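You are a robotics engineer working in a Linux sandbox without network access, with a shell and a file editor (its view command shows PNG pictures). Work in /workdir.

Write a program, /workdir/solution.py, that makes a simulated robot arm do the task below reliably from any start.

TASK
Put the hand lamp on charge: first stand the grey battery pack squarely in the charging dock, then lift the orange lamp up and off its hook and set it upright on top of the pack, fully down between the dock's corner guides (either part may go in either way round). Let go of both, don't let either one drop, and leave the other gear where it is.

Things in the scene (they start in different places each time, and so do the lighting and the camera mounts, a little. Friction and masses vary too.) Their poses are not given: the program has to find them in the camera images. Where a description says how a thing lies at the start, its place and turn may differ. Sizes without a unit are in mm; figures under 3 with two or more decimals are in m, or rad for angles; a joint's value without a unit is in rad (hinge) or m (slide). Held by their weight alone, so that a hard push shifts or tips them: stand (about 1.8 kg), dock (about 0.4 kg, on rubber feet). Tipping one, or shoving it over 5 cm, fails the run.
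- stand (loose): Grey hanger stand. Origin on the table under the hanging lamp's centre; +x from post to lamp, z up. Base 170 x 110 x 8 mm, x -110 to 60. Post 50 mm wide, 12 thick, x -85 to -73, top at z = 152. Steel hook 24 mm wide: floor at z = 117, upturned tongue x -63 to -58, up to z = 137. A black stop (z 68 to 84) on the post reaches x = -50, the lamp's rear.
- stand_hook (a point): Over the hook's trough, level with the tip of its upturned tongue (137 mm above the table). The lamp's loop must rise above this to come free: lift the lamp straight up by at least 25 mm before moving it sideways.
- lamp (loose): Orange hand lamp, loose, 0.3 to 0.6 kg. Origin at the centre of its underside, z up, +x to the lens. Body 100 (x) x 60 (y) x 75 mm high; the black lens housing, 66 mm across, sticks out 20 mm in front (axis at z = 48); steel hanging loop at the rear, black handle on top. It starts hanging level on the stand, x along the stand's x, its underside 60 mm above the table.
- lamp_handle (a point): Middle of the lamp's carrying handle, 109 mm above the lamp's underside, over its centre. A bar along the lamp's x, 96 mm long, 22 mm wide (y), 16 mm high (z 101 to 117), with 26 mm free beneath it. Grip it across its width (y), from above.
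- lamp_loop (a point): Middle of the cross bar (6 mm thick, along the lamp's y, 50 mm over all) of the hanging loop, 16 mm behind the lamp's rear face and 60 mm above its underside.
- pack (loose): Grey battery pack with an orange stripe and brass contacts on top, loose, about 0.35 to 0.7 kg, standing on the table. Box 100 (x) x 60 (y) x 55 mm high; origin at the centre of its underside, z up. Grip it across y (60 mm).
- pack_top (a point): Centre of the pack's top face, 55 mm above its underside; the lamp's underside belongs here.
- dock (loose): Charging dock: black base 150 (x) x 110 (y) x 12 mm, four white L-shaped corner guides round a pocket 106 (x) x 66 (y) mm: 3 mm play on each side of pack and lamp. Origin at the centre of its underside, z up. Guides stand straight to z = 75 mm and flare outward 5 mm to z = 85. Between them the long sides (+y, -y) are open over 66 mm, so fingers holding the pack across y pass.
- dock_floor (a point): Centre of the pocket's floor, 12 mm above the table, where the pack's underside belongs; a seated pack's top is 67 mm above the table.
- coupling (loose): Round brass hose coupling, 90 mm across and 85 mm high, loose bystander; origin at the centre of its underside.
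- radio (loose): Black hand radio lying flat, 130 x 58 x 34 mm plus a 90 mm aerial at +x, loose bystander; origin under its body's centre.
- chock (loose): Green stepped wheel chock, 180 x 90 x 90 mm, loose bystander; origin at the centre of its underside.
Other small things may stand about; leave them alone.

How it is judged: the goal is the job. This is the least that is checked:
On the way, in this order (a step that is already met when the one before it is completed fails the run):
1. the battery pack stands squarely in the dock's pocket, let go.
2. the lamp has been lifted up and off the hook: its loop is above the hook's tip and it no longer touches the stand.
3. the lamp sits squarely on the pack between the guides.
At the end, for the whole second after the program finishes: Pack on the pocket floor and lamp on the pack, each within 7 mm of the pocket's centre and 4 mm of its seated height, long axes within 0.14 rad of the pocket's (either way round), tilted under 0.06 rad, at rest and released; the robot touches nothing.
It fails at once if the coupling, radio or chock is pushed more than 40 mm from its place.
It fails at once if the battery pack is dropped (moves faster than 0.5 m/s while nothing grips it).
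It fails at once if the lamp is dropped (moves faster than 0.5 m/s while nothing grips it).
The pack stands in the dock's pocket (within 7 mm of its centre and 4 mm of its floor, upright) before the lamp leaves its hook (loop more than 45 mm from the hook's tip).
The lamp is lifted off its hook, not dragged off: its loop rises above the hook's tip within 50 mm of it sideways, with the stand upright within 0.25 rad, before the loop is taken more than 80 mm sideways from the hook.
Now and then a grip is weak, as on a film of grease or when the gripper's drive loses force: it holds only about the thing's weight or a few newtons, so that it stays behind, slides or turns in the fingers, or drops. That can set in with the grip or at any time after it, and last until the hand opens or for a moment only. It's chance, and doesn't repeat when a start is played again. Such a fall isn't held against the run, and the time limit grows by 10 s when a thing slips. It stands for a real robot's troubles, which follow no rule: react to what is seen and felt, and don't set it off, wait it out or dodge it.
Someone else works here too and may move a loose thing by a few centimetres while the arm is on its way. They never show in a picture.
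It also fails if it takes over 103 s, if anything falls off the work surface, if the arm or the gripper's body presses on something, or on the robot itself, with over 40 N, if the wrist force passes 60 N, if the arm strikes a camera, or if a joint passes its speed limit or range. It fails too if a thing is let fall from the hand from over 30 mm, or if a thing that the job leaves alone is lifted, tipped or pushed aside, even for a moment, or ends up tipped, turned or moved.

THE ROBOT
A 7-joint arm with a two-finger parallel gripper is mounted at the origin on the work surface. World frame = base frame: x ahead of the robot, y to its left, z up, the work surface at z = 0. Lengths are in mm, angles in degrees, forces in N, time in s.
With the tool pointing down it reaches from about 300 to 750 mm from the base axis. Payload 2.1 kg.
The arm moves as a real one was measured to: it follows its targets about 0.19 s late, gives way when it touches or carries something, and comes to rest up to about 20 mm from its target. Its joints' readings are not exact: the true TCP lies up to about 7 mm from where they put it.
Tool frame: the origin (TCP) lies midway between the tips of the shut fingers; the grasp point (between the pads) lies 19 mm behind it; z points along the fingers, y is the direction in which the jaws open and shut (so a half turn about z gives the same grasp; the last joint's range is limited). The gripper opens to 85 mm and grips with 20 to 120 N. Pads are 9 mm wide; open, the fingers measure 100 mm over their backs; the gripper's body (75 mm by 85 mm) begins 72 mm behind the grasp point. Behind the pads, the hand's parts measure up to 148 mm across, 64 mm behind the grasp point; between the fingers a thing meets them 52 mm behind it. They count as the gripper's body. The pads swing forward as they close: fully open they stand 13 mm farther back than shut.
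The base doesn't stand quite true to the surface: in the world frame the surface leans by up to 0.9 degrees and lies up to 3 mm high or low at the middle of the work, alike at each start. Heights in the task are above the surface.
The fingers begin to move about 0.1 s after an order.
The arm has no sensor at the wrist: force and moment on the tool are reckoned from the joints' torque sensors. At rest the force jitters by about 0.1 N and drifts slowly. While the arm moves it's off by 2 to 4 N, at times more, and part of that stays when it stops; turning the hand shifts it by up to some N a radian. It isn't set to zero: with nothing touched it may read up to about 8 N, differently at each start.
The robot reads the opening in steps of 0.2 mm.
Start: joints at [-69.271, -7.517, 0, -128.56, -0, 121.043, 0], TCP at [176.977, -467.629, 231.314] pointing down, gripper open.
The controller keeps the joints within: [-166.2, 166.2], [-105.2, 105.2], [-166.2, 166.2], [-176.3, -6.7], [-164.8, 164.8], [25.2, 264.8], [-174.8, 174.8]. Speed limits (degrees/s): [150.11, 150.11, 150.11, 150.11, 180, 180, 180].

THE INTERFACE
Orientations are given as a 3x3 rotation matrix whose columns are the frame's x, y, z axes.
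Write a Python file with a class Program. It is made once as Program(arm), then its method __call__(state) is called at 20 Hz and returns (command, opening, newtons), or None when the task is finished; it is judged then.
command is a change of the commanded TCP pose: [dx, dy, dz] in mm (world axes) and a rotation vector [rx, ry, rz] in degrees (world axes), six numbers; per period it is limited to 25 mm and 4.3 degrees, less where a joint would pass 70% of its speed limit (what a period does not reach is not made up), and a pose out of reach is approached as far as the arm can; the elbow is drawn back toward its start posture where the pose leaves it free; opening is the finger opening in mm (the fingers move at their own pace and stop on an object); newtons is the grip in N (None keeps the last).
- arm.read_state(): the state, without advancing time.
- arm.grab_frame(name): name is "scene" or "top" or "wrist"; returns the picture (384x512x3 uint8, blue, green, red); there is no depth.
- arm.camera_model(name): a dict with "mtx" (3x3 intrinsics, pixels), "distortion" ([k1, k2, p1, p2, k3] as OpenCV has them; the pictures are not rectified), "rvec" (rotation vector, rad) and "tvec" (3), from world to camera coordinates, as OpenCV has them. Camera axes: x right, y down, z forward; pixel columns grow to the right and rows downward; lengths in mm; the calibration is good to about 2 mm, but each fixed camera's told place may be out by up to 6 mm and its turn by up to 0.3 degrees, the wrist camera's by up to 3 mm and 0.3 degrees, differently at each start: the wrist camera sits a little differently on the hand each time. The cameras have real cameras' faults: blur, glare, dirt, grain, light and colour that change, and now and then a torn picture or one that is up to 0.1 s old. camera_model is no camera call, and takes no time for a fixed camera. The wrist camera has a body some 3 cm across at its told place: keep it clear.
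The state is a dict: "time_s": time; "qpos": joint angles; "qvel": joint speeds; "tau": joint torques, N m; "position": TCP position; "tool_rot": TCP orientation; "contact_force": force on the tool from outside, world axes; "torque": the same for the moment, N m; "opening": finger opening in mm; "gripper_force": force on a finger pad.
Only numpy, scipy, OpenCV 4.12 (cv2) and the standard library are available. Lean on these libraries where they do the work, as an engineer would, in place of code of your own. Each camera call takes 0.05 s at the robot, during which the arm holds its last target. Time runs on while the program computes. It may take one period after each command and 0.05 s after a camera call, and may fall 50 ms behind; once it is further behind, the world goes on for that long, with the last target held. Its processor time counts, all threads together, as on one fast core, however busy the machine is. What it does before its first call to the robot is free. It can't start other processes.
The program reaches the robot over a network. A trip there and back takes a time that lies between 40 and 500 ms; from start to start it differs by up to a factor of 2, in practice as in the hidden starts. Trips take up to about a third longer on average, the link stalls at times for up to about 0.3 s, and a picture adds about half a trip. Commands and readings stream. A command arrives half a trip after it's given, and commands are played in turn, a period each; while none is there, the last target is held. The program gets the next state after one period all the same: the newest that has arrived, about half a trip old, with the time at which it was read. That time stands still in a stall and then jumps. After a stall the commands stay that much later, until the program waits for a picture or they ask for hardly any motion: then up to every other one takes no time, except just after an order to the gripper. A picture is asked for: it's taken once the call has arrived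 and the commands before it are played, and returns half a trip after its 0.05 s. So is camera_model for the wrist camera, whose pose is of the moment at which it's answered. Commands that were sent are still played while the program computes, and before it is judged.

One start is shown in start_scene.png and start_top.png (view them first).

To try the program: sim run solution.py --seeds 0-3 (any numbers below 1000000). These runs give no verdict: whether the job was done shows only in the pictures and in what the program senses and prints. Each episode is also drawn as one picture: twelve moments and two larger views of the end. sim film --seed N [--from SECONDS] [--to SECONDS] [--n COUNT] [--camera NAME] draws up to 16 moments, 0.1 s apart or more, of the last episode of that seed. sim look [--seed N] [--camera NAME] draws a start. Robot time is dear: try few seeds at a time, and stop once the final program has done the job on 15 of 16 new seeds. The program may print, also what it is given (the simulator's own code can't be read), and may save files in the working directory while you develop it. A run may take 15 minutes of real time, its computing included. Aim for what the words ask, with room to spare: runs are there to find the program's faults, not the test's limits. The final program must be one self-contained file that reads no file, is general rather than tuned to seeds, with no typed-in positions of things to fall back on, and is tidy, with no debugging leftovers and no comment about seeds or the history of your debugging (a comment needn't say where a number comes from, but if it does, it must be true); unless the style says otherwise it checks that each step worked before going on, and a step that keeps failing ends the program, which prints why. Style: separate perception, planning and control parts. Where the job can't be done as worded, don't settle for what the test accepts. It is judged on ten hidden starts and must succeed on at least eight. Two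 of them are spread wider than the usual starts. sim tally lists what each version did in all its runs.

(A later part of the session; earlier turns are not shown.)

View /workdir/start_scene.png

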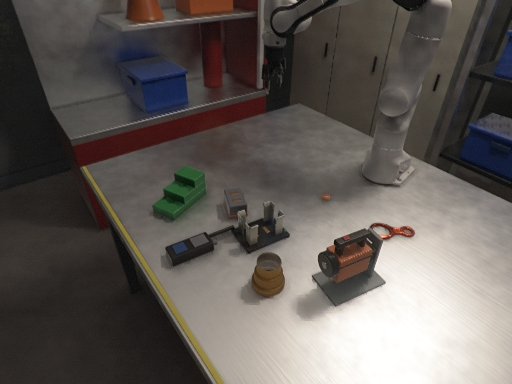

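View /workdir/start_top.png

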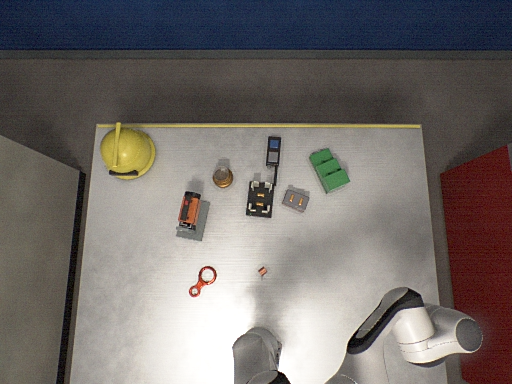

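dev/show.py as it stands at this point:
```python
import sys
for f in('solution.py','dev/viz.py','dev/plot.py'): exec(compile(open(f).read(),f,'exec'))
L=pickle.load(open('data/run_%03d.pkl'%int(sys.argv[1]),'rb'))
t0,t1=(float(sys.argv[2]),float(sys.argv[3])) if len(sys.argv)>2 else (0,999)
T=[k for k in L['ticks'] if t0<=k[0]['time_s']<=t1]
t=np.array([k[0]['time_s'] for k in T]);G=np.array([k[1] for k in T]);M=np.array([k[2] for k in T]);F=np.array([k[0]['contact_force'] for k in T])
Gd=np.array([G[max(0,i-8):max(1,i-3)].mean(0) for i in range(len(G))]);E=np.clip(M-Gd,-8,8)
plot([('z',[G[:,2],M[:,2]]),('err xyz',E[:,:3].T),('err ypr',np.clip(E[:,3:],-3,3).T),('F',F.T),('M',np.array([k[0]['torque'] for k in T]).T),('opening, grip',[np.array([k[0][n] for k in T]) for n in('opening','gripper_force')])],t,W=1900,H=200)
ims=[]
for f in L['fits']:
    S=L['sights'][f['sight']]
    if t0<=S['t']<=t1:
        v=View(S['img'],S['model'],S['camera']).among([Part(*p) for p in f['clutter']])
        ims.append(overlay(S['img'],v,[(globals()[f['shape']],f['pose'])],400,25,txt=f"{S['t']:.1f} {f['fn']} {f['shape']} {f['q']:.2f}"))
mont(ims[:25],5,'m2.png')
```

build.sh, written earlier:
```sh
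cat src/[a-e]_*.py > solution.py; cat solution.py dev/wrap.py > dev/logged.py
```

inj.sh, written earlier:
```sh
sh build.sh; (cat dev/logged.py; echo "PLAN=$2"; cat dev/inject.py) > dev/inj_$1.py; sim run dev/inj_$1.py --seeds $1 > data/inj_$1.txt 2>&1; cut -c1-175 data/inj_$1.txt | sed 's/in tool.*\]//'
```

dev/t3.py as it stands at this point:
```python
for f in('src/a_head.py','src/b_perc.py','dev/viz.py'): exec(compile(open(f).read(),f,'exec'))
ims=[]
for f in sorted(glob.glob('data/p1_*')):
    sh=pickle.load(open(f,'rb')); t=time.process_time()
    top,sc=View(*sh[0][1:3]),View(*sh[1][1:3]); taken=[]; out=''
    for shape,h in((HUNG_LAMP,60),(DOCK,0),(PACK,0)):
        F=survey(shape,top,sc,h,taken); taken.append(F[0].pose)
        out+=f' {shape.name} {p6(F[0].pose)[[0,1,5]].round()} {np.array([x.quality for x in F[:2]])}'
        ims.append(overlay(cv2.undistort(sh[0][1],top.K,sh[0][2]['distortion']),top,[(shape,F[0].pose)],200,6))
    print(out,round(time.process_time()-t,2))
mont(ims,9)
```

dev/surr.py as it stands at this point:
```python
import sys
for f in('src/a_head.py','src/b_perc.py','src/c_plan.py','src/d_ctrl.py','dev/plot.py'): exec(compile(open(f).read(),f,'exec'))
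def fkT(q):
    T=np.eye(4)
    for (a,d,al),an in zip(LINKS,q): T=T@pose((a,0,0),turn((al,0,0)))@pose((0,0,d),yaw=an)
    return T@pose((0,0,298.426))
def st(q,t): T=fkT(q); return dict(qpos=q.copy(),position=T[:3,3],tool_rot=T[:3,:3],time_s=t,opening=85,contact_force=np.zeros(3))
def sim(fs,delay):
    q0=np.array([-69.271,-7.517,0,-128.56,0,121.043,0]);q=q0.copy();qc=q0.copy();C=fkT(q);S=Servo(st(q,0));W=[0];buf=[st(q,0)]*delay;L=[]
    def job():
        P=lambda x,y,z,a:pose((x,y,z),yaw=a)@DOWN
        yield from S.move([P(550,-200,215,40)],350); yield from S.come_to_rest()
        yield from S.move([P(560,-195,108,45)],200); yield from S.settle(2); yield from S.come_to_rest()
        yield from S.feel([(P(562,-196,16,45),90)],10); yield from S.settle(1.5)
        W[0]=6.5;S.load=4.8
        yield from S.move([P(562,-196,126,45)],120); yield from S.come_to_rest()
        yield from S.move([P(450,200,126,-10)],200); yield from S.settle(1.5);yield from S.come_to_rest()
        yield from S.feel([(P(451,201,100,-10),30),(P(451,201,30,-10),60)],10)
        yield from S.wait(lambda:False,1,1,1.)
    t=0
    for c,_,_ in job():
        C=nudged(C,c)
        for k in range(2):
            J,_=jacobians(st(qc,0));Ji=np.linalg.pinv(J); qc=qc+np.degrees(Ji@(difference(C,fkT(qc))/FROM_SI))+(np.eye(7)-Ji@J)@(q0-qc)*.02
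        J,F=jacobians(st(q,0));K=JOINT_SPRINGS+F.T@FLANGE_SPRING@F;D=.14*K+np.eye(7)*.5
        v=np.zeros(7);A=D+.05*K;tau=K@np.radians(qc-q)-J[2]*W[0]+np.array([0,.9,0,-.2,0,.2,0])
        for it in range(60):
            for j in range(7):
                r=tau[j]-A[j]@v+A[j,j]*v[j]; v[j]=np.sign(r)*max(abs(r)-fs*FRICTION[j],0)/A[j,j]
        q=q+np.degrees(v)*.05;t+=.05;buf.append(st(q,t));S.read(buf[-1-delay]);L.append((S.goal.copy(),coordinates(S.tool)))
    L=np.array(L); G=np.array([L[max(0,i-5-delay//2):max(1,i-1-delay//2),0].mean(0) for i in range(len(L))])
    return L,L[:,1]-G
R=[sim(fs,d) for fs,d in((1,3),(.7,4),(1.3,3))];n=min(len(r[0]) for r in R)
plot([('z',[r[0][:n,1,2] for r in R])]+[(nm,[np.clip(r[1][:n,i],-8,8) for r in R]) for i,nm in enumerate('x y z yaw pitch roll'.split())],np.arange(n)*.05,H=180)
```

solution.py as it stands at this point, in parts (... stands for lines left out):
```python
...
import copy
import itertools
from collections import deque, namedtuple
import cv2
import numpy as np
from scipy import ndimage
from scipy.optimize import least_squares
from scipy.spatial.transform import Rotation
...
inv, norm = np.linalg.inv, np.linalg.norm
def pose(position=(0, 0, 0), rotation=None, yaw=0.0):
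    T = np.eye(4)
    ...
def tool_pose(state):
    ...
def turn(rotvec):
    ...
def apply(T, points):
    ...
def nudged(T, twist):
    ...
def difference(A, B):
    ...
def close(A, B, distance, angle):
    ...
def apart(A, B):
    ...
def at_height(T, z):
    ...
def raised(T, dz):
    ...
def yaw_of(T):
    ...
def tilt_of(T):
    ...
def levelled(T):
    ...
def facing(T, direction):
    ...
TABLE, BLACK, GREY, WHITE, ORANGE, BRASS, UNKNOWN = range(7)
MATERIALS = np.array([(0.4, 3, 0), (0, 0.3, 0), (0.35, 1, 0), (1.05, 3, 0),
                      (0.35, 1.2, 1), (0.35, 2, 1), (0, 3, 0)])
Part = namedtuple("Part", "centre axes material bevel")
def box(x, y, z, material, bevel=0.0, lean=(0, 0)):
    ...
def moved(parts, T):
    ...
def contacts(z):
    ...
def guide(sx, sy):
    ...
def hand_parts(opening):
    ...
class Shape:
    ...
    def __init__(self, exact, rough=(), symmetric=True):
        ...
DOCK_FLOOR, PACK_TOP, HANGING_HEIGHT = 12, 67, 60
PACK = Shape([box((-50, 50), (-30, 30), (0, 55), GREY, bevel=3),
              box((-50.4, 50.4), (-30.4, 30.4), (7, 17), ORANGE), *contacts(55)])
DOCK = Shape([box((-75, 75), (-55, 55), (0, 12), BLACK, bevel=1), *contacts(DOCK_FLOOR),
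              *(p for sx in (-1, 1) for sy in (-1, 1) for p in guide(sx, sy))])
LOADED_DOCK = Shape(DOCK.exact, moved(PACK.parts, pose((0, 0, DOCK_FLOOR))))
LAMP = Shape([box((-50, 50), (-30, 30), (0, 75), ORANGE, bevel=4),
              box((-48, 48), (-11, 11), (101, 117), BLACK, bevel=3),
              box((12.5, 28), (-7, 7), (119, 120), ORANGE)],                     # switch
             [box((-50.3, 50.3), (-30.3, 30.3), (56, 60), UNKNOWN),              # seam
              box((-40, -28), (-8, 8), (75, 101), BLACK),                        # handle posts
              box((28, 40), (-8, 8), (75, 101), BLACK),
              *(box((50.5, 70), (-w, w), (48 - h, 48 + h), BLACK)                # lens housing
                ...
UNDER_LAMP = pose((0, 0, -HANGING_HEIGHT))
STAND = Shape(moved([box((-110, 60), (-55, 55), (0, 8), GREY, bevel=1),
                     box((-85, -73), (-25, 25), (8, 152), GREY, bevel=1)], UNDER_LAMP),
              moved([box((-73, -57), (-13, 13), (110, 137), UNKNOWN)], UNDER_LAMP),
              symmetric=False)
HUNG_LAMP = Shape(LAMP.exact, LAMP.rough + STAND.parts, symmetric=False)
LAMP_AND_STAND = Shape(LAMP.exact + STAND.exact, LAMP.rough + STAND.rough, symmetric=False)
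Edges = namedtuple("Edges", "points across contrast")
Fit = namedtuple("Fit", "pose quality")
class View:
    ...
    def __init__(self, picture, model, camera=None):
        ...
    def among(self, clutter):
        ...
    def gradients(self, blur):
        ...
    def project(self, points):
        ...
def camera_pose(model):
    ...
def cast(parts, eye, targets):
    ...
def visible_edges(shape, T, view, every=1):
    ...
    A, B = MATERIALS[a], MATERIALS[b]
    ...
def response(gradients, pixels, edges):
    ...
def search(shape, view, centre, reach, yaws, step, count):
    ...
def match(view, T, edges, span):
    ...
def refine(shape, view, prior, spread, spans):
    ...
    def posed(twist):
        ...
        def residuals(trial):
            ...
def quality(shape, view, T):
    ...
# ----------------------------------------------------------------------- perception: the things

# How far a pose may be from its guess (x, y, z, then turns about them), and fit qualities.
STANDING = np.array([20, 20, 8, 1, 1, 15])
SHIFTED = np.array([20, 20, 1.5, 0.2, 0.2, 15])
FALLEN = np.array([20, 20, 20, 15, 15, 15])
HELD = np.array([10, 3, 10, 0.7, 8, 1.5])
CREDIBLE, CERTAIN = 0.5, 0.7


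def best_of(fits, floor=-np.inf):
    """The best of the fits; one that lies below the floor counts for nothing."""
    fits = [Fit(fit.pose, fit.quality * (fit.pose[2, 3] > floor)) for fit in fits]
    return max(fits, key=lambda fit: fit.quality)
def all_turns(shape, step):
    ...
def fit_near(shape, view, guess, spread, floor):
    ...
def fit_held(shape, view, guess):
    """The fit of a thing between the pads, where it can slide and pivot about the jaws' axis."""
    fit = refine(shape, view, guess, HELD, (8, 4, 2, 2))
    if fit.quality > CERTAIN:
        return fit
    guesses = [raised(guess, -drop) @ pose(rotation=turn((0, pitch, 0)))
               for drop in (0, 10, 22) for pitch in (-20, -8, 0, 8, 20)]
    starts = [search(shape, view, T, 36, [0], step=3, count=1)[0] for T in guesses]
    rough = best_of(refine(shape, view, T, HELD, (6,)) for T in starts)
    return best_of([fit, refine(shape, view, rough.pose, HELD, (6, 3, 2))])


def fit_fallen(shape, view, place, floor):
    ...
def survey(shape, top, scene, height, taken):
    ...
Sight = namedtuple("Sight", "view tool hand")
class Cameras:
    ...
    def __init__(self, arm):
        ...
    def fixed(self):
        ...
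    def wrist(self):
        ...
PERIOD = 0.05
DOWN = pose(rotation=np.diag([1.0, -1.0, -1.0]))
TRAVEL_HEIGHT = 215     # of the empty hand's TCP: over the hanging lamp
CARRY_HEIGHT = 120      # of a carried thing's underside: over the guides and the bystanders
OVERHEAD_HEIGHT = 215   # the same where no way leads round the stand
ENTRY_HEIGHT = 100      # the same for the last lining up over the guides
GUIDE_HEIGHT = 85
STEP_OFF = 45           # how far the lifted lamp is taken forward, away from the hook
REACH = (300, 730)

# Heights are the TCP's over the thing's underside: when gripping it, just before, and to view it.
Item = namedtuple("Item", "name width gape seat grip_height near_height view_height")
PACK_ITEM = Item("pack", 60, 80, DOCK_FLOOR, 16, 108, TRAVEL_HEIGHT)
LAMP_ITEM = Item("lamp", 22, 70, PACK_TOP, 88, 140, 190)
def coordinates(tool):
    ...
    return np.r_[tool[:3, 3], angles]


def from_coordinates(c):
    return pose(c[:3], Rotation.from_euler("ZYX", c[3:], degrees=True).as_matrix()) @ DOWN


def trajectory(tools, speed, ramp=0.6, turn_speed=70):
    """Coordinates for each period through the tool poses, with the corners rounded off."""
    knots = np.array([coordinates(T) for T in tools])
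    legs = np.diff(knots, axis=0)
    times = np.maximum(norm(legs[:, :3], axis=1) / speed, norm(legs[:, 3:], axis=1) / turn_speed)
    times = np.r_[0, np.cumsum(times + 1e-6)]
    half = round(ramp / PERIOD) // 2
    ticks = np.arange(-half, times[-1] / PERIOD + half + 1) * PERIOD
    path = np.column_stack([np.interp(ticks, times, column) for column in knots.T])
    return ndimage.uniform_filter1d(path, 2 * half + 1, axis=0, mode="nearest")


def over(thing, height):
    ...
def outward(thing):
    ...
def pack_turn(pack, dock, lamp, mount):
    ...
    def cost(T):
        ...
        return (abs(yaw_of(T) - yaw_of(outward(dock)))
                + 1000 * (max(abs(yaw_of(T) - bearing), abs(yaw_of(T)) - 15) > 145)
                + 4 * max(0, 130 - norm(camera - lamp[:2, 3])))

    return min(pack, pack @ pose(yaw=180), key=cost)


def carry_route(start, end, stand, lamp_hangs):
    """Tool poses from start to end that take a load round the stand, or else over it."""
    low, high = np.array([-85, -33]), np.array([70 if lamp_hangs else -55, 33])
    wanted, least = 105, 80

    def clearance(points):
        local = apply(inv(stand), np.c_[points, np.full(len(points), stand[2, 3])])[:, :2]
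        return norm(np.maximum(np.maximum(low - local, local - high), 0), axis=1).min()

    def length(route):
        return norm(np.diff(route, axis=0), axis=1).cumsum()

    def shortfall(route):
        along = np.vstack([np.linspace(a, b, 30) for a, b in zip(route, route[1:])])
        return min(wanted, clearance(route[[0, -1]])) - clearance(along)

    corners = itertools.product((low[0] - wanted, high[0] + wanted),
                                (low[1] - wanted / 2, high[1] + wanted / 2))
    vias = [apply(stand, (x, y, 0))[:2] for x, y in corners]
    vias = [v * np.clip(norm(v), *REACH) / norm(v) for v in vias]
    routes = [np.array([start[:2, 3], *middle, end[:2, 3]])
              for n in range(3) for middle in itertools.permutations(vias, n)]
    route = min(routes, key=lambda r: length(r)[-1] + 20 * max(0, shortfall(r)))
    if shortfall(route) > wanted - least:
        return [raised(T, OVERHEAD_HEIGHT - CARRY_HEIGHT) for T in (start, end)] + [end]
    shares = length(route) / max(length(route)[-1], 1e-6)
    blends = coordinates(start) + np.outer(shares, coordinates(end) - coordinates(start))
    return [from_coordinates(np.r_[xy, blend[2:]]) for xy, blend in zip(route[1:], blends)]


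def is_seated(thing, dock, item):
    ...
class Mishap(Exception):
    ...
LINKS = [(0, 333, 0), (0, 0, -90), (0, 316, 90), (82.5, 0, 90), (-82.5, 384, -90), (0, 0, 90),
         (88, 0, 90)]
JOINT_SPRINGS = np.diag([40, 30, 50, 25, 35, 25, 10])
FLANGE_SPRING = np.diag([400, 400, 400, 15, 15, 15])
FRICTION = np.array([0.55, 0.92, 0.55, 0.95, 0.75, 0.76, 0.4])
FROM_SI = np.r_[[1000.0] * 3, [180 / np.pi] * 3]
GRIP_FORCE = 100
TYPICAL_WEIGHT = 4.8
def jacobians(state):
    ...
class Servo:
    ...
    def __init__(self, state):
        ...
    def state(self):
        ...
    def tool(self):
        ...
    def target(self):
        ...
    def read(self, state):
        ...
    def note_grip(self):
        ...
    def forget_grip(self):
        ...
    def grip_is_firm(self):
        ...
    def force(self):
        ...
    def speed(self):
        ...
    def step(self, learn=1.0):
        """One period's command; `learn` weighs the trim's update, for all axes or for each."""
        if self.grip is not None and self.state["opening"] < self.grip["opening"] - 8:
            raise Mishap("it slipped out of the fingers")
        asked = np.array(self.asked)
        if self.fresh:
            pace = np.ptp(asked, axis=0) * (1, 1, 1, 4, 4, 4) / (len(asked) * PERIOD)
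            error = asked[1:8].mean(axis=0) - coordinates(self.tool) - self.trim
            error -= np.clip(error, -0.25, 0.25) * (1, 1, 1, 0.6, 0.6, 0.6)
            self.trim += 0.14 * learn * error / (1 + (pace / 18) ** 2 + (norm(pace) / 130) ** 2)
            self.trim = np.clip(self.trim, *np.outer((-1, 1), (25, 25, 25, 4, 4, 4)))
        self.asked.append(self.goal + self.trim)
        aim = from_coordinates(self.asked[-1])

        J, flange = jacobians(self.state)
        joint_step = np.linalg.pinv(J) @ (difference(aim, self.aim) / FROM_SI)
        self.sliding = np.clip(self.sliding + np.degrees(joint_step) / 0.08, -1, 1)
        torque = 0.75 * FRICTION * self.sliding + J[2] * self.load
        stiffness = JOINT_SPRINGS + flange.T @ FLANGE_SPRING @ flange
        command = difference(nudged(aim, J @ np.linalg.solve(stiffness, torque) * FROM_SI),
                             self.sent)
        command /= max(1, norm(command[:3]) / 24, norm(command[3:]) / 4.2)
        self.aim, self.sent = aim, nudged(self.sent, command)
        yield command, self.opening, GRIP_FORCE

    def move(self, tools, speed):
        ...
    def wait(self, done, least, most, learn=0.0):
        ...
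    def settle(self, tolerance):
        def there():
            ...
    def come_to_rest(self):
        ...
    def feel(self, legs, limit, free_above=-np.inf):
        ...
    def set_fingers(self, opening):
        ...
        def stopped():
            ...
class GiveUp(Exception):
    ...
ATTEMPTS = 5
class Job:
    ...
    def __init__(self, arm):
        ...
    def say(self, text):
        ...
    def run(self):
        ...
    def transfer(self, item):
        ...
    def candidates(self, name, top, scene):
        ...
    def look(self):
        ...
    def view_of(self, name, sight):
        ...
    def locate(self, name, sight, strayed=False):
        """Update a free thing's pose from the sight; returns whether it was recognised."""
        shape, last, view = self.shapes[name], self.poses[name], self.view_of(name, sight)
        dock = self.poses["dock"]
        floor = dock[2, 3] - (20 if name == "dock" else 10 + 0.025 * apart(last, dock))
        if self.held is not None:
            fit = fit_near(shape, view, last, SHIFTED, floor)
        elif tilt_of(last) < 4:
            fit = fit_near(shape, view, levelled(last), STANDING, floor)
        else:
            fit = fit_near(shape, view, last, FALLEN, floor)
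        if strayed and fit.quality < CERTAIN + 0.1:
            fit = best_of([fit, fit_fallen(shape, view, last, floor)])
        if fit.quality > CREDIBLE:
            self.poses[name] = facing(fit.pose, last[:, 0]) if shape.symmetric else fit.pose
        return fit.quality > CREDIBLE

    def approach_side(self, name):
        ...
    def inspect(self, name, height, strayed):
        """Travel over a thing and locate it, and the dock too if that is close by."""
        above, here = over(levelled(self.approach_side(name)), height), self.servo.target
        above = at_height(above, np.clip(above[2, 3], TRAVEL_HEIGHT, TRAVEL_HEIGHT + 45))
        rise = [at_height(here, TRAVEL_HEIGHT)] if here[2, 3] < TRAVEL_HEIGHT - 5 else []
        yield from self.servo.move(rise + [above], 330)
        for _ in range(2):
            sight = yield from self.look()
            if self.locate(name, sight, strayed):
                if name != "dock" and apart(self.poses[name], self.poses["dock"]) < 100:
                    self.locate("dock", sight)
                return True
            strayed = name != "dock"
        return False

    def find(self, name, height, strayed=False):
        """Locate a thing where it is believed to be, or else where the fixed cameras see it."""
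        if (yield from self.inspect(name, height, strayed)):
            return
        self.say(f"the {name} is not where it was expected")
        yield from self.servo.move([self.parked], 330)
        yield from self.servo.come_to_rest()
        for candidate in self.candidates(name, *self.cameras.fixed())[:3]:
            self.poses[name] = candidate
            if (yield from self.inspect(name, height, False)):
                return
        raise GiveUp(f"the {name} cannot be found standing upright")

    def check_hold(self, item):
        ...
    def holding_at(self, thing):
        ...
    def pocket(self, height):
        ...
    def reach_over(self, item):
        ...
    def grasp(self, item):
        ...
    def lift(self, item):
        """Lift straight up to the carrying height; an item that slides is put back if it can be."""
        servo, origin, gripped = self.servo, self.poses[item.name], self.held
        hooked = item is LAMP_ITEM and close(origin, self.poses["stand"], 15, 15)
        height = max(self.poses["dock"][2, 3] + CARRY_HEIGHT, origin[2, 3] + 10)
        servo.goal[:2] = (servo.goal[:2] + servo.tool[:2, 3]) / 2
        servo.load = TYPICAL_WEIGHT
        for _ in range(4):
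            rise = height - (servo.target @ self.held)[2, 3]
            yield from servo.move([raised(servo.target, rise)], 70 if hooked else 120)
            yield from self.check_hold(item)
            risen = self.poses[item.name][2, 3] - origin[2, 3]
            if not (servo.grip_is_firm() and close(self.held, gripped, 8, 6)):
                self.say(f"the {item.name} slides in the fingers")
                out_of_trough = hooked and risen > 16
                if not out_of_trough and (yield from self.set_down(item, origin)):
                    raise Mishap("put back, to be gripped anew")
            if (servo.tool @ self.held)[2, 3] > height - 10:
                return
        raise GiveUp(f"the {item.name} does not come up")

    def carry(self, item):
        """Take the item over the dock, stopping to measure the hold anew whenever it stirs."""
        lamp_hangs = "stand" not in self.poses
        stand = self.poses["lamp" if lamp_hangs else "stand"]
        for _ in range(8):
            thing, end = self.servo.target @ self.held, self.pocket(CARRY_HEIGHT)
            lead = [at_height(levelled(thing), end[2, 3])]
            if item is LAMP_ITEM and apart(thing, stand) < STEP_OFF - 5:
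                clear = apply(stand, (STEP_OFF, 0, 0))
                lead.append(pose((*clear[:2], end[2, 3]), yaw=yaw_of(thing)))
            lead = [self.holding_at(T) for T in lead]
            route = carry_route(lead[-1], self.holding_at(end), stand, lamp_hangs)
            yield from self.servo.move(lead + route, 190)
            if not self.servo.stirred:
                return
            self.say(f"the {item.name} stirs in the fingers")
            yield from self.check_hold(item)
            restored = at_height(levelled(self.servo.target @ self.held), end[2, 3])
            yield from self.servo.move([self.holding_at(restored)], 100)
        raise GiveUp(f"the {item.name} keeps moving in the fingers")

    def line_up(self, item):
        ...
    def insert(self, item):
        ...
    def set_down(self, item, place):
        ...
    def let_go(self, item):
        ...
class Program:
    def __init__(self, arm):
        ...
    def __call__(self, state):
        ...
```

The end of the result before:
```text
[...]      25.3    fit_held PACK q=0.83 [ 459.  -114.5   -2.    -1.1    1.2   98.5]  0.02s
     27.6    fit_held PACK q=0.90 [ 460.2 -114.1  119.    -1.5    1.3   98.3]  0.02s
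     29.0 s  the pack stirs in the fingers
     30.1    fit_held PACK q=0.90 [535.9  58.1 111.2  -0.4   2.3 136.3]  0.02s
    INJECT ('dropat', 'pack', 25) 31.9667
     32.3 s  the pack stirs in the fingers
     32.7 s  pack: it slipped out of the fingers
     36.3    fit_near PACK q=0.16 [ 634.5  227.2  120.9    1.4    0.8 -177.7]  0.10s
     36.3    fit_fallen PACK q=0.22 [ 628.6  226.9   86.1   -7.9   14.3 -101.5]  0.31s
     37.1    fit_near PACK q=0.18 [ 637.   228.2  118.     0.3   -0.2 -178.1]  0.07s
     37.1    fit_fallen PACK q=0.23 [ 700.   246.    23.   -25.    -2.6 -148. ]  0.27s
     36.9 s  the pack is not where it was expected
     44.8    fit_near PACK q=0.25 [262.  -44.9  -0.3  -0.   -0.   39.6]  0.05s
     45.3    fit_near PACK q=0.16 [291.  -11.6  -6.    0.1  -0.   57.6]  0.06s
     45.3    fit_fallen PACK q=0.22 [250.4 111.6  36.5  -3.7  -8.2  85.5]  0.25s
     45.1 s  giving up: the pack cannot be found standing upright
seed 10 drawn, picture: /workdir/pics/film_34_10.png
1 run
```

```bash
cd /workdir; sim film --seed 7 --from 48.8 --to 50.6 --n 12 --camera scene; sim film --seed 10 --from 31.6 --to 33.2 --n 12 --camera scene; python3 dev/show.py 40010 19 38; cp m.png m3.png; cp m2.png m4.png;  python3 dev/show.py 28848 47 57; python3 -c "
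import pickle,cv2,numpy as np
a=pickle.load(open('data/run_28848.pkl','rb'))['sights'];b=pickle.load(open('data/run_40010.pkl','rb'))['sights']
f=lambda S,t:min(S,key=lambda s:abs(s['t']-t))['img']
cv2.imwrite('m2.png',cv2.resize(np.hstack([f(a,53.1),f(b,36.3)]),None,fx=1.6,fy=1.6))"
```

View /workdir/m2.png

View /workdir/m3.png

```text
picture: /workdir/pics/part_0_7.png
picture: /workdir/pics/part_1_10.png
```

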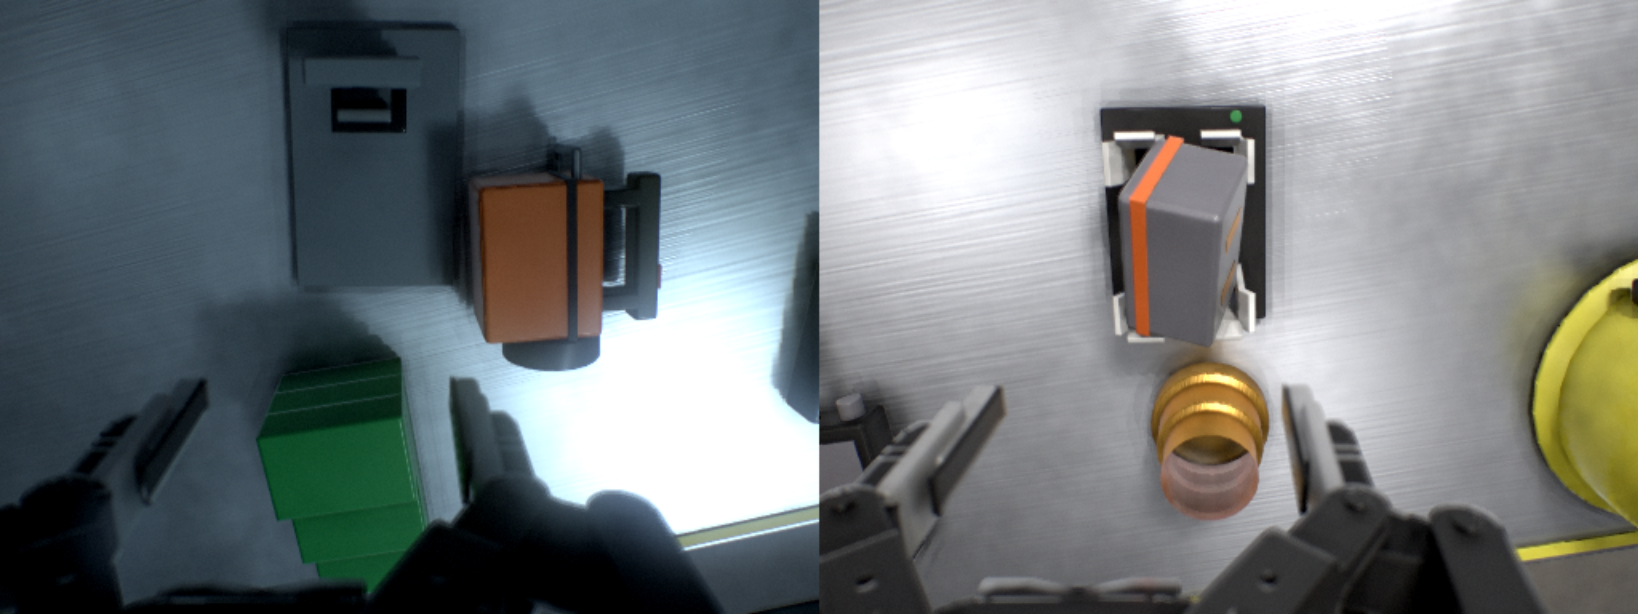

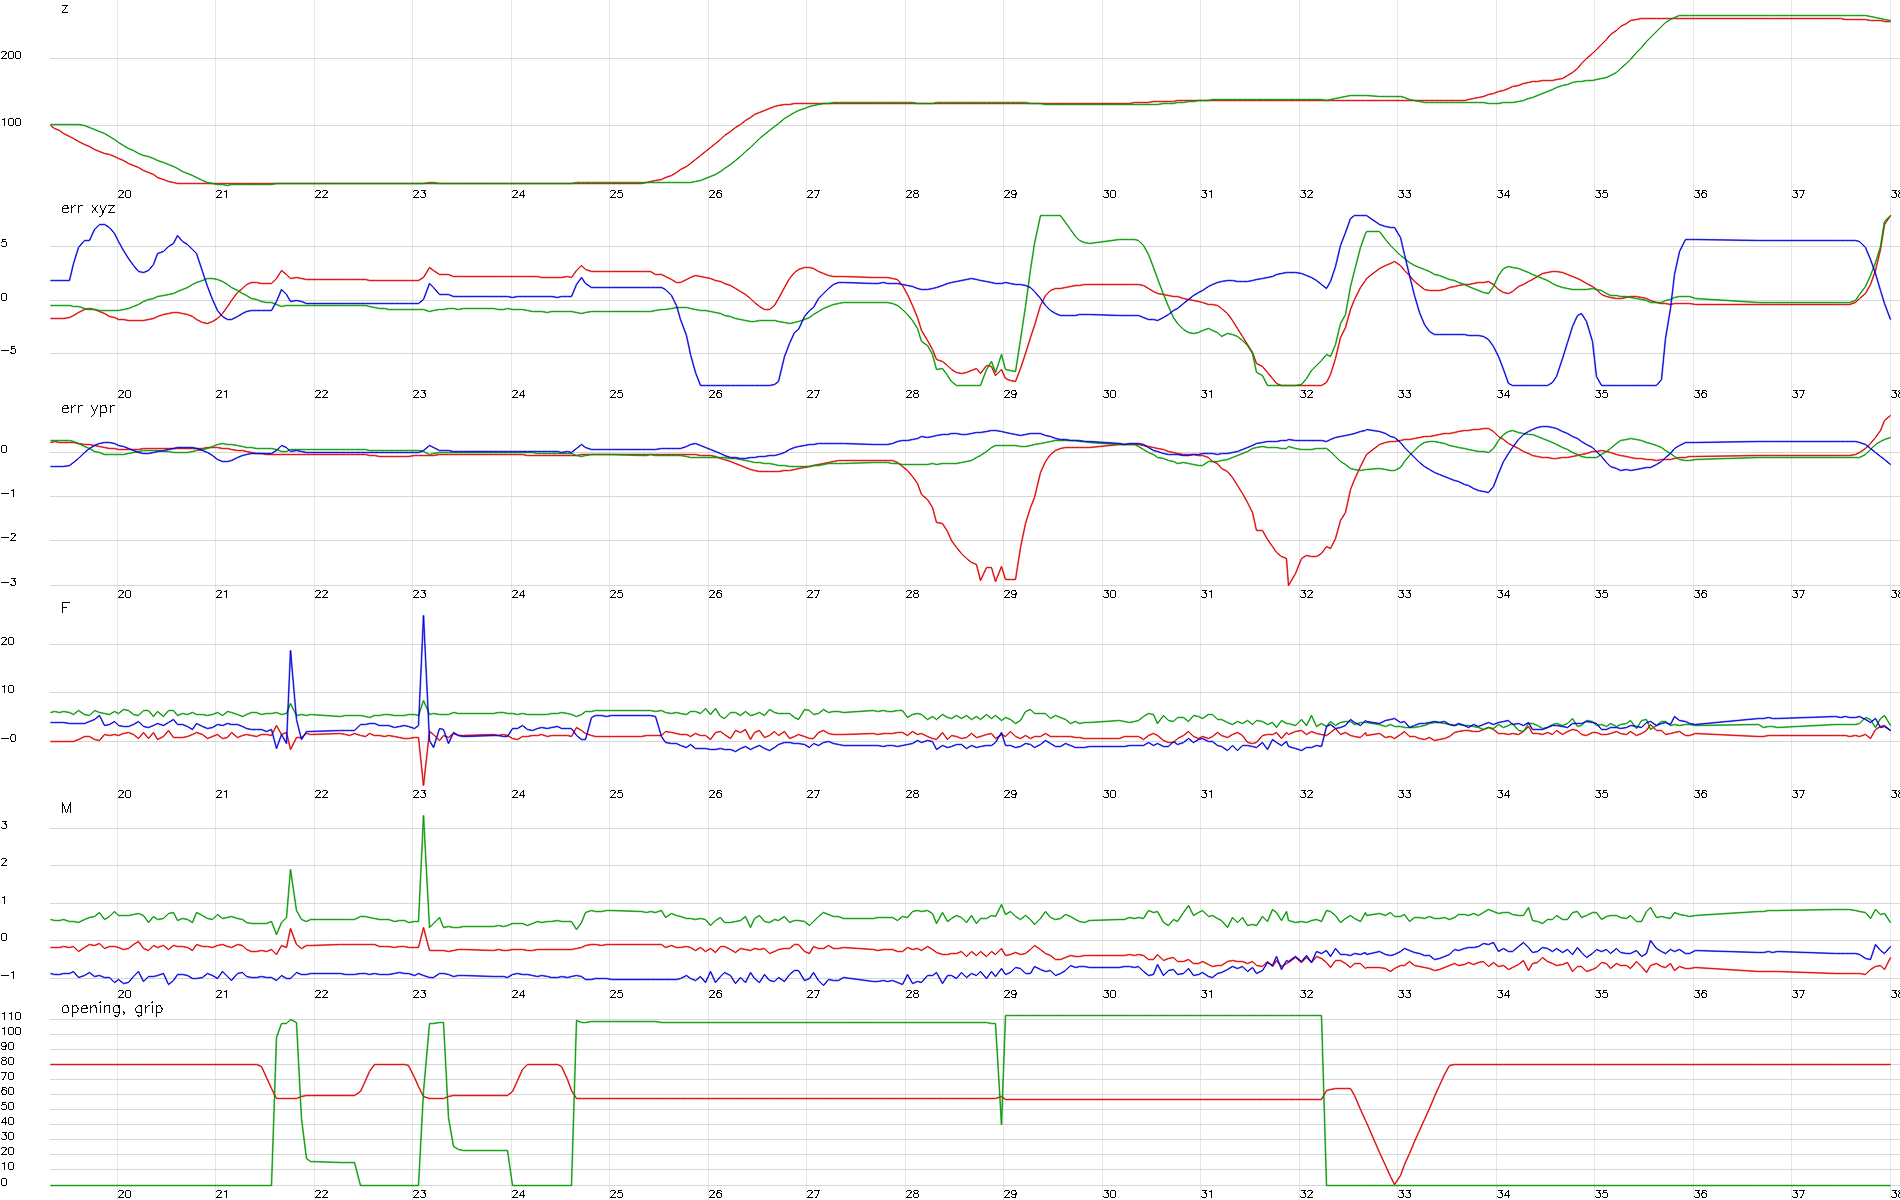

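```bash
cd /workdir; python3 - <<'E'
exec(open('dev/ed.py').read())
edit('src/b_perc.py',("CREDIBLE, CERTAIN = 0.5, 0.7","CREDIBLE, CERTAIN = 0.5, 0.64"))
edit('src/b_perc.py',("    if fit.quality > CERTAIN:\n","    if fit.quality > CERTAIN and close(fit.pose, guess, 3, 2):\n"))
edit('src/d_ctrl.py',("(25, 25, 25, 4, 4, 4)","(30, 30, 30, 6, 4, 4)"))
edit('src/c_plan.py',("turn_speed=70","turn_speed=60"),
("STEP_OFF = 45 ","HOOK_LIFT = 36          # how far the lamp is lifted straight up from its hook\nSTEP_OFF = 45 "),
("how far the lifted lamp is taken forward, away from the hook","how far it is then taken forward, away from the hook"),
('def carry_route(','''def travel_route(start, end):
    """Tool poses that take the empty hand up, wide of the arm's base and to the end."""
    route = [at_height(start, TRAVEL_HEIGHT)] if start[2, 3] < TRAVEL_HEIGHT - 5 else []
    line = np.linspace(coordinates(route[0] if route else start), coordinates(end), 20)
    nearest = norm(line[:, :2], axis=1).argmin()
    radius, wanted = norm(line[nearest, :2]), REACH[0] + 50
    if radius < wanted and 0 < nearest < len(line) - 1:
        route.append(from_coordinates(line[nearest] * np.r_[[wanted / radius] * 2, 1, 1, 1, 1]))
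    return route + [end]


def carry_route('''))
edit('src/e_job.py',
('''        above, here = over(levelled(self.approach_side(name)), height), self.servo.target
''','''        above = over(levelled(self.approach_side(name)), height)
'''),
('''        rise = [at_height(here, TRAVEL_HEIGHT)] if here[2, 3] < TRAVEL_HEIGHT - 5 else []
        yield from self.servo.move(rise + [above], 330)
''','''        yield from self.servo.move(travel_route(self.servo.target, above), 330)
'''),
("self.servo.move([self.parked], 330)","self.servo.move(travel_route(self.servo.target, self.parked), 330)"),
('''        if strayed and fit.quality < CERTAIN + 0.1:
            fit = best_of([fit, fit_fallen(shape, view, last, floor)])
        if fit.quality > CREDIBLE:
            self.poses[name] = facing(fit.pose, last[:, 0]) if shape.symmetric else fit.pose
        return fit.quality > CREDIBLE
''','''        if strayed:
            fit = best_of([fit, fit_fallen(shape, view, last, floor)])
        if fit.quality < (CERTAIN if strayed else CREDIBLE):
            return False
        self.poses[name] = facing(fit.pose, last[:, 0]) if shape.symmetric else fit.pose
        return True
'''),
('''"""Lift straight up to the carrying height; an item that slides is put back if it can be."""''','''"""Lift the item straight up; if it slides it is put back, unless it has left its hook."""'''),
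('''        height = max(self.poses["dock"][2, 3] + CARRY_HEIGHT, origin[2, 3] + 10)
        servo.goal[:2] = (servo.goal[:2] + servo.tool[:2, 3]) / 2
''','''        height = max(self.poses["dock"][2, 3] + CARRY_HEIGHT, origin[2, 3] + 10)
        servo.goal[:2] = (servo.goal[:2] + servo.tool[:2, 3]) / 2
        if hooked:
            height = origin[2, 3] + HOOK_LIFT
            servo.goal[:2] -= 2.5 * origin[:2, 0]    # keeps the loop off the hook's tongue
'''),
("70 if hooked else 120","60 if hooked else 120"),
("[2, 3] > height - 10:","[2, 3] > height - 6:"),
('''            lead = [at_height(levelled(thing), end[2, 3])]
            if item is LAMP_ITEM and apart(thing, stand) < STEP_OFF - 5:
                clear = apply(stand, (STEP_OFF, 0, 0))
                lead.append(pose((*clear[:2], end[2, 3]), yaw=yaw_of(thing)))
            lead = [self.holding_at(T) for T in lead]
            route = carry_route(lead[-1], self.holding_at(end), stand, lamp_hangs)
            yield from self.servo.move(lead + route, 190)
''','''            if item is LAMP_ITEM and apart(thing, stand) < STEP_OFF - 5:
                thing = pose(apply(stand, (STEP_OFF, 0, 0)), thing[:3, :3])
            start = self.holding_at(at_height(levelled(thing), end[2, 3]))
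            route = carry_route(start, self.holding_at(end), stand, lamp_hangs)
            yield from self.servo.move([start, *route], 190)
'''))
E
sh build.sh; cat > dev/t7.py <<'E'
for f in('solution.py','dev/viz.py'): exec(compile(open(f).read(),f,'exec'))
rng=np.random.default_rng(0); ims=[]
for k in range(16):
    im=np.full((380,480,3),255,'u1'); px=lambda p:(np.c_[240-p[:,1]*.45,375-p[:,0]*.45]).astype('i4')
    lampcase=k>=8
    stand=pose((rng.uniform(370,660),rng.uniform(-90,90) if not lampcase else rng.uniform(-400,400),60),yaw=rng.uniform(-35,35) if not lampcase else rng.uniform(-90,90))
    if lampcase: a=pose(apply(stand,(45,0,0)),yaw=yaw_of(stand)); b=pose((rng.uniform(380,680),stand[1,3]-np.sign(stand[1,3])*rng.uniform(220,500),0))
    else: a=pose((rng.uniform(380,660),stand[1,3]-rng.uniform(170,330),0),yaw=rng.uniform(-90,90)); b=pose((rng.uniform(380,680),stand[1,3]+rng.uniform(210,350),0))
    A,B=at_height(a,136)@DOWN,at_height(b,136)@DOWN
    path=trajectory(([at_height(stand,110)@DOWN] if lampcase else [])+[A]+carry_route(A,B,stand,not lampcase),190)
    R=lambda T,x0,x1,y:apply(T,[(x0,-y,0),(x1,-y,0),(x1,y,0),(x0,y,0)])
    for c in path[::4]: cv2.polylines(im,[px(R(pose(c[:3],yaw=c[3]),-70 if lampcase else -50,70 if lampcase else 50,30))],True,(0,160,0) if c[2]<150 else (255,0,0))
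    cv2.fillPoly(im,[px(R(stand,-85,-55 if lampcase else 70,33))],(0,100,255)); cv2.circle(im,(240,375),135,(0,0,0)); cv2.circle(im,(240,375),337,(0,0,0)); ims.append(im)
mont(ims,4)
E
python3 dev/t7.py; sh inj.sh 11 "[('droplift','lamp',181),('latedock','lamp',(0,7)),('dockshift','pack',(-35,20))]"
```

View /workdir/m.png

```text
seed 11: ran (62.84 s, 4.16 s of it while the program computed)
  peaks (forces smoothed over 0.04 s; joint_speed as a share of its limit): {'wrist_N': 9.62, 'joint_speed': 0.38}
  printed:
    /workdir/data/run_12969.pkl
      4.6    fit_near DOCK q=0.95 [440.1 119.   -4.3  -0.4  -0.9   1.7]  0.14s
      7.7    fit_near PACK q=0.90 [ 517.8 -361.3   -1.2   -0.1   -1.    37.1]  0.07s
      9.5    fit_near PACK q=0.90 [ 518.5 -359.9   -1.    -0.3   -0.8   37.2]  0.07s
     12.4    fit_held PACK q=0.84 [ 518.7 -360.3    0.7   -0.1    0.    37.7]  0.01s
     14.6    fit_held PACK q=0.85 [ 519.4 -361.2  115.6    0.1    0.3   37.3]  0.01s
    INJECT ('dockshift', 'pack', (-35, 20))
     19.8    fit_held PACK q=0.84 [402.6 138.7 117.    0.   -1.1   9.4]  0.02s
     19.8    fit_near DOCK q=0.53 [436.6 126.6  -4.8  -0.4  -1.    6. ]  0.11s
     21.7    fit_held PACK q=0.86 [435.6 127.3 113.9  -0.3  -1.1   5.9]  0.02s
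     21.7    fit_near DOCK q=0.62 [468.  121.2  -3.1  -0.2  -1.    2.1]  0.12s
     23.5    fit_held PACK q=0.86 [467.4 122.2 115.4  -0.2  -1.    2.4]  0.02s
     23.5    fit_near DOCK q=0.87 [439.1 119.2  -4.3  -0.4  -1.    2. ]  0.12s
     25.2    fit_held PACK q=0.85 [435.4 118.5 117.1  -0.6  -0.7   1.8]  0.02s
     25.2    fit_near DOCK q=0.85 [439.3 120.3  -4.4  -0.5  -1.1   1.9]  0.10s
     32.5    fit_near PACK q=0.90 [441.5 117.    9.3  -0.7  -0.7   1.5]  0.09s
     32.5    fit_near DOCK q=0.94 [440.4 119.1  -5.1  -0.4  -1.6   1.8]  0.12s
     32.3 s  the pack is seated
     34.8    fit_near HUNG_LAMP q=0.92 [409.  374.7  54.6   0.5  -1.2 -23.3]  0.08s
     36.4    fit_near HUNG_LAMP q=0.75 [408.4 374.3  54.1   0.5  -1.4 -23.1]  0.06s
     38.9    fit_held LAMP q=0.76 [406.4 374.9  55.4  -0.3  -1.  -22.9]  0.16s
     40.9    fit_held LAMP q=0.79 [404.5 377.3  94.3   0.2  -1.2 -23.3]  0.02s
    INJECT ('droplift', 'lamp', 181) 41.1833
     41.4 s  the lamp stirs in the fingers
     41.8 s  lamp: it slipped out of the fingers
     45.0    fit_near LAMP q=0.28 [458.4 290.  117.3   1.6   0.1 -37.4]  0.11s
     45.0    fit_fallen LAMP q=0.56 [ 476.9  243.3  -18.4   -7.3   -3.1 -126.7]  0.39s
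     45.9    fit_near LAMP q=0.30 [458.5 289.9 116.8   1.7   0.1 -37.4]  0.06s
     45.9    fit_fallen LAMP q=0.49 [ 478.2  244.8  -18.9   -7.2   -1.1 -125.9]  0.34s
     45.7 s  the lamp is not where it was expected
     54.8    fit_near LAMP q=0.39 [480.2 241.4  -5.9  -2.9  -2.4  55.8]  0.06s
     55.3    fit_near LAMP q=0.40 [490.8 227.8  -8.4  -2.    0.9  55.8]  0.06s
     55.3    fit_fallen LAMP q=0.54 [ 453.8  226.    48.6   -0.3    2.  -124.3]  0.34s
     57.2    fit_near LAMP q=0.26 [ 484.   206.7    7.5   -0.2    0.1 -124.7]  0.07s
     57.8    fit_near LAMP q=0.25 [ 482.7  206.1   16.5   -0.5   -0.8 -125.3]  0.07s
     57.8    fit_fallen LAMP q=0.52 [ 455.3  229.5   47.2    5.4    2.5 -124.3]  0.36s
     60.6    fit_near LAMP q=0.17 [702.4 197.5  11.1   0.5   0.9   3.2]  0.06s
     61.0    fit_near LAMP q=0.15 [701.9 198.4  12.9   1.    0.9   3.7]  0.06s
     61.0    fit_fallen LAMP q=0.26 [696.1 209.2  24.4  -0.1  -2.7  76.9]  0.35s
     60.9 s  giving up: the lamp cannot be found standing upright
seed 11 drawn, picture: /workdir/pics/film_35_11.png
1 run
```

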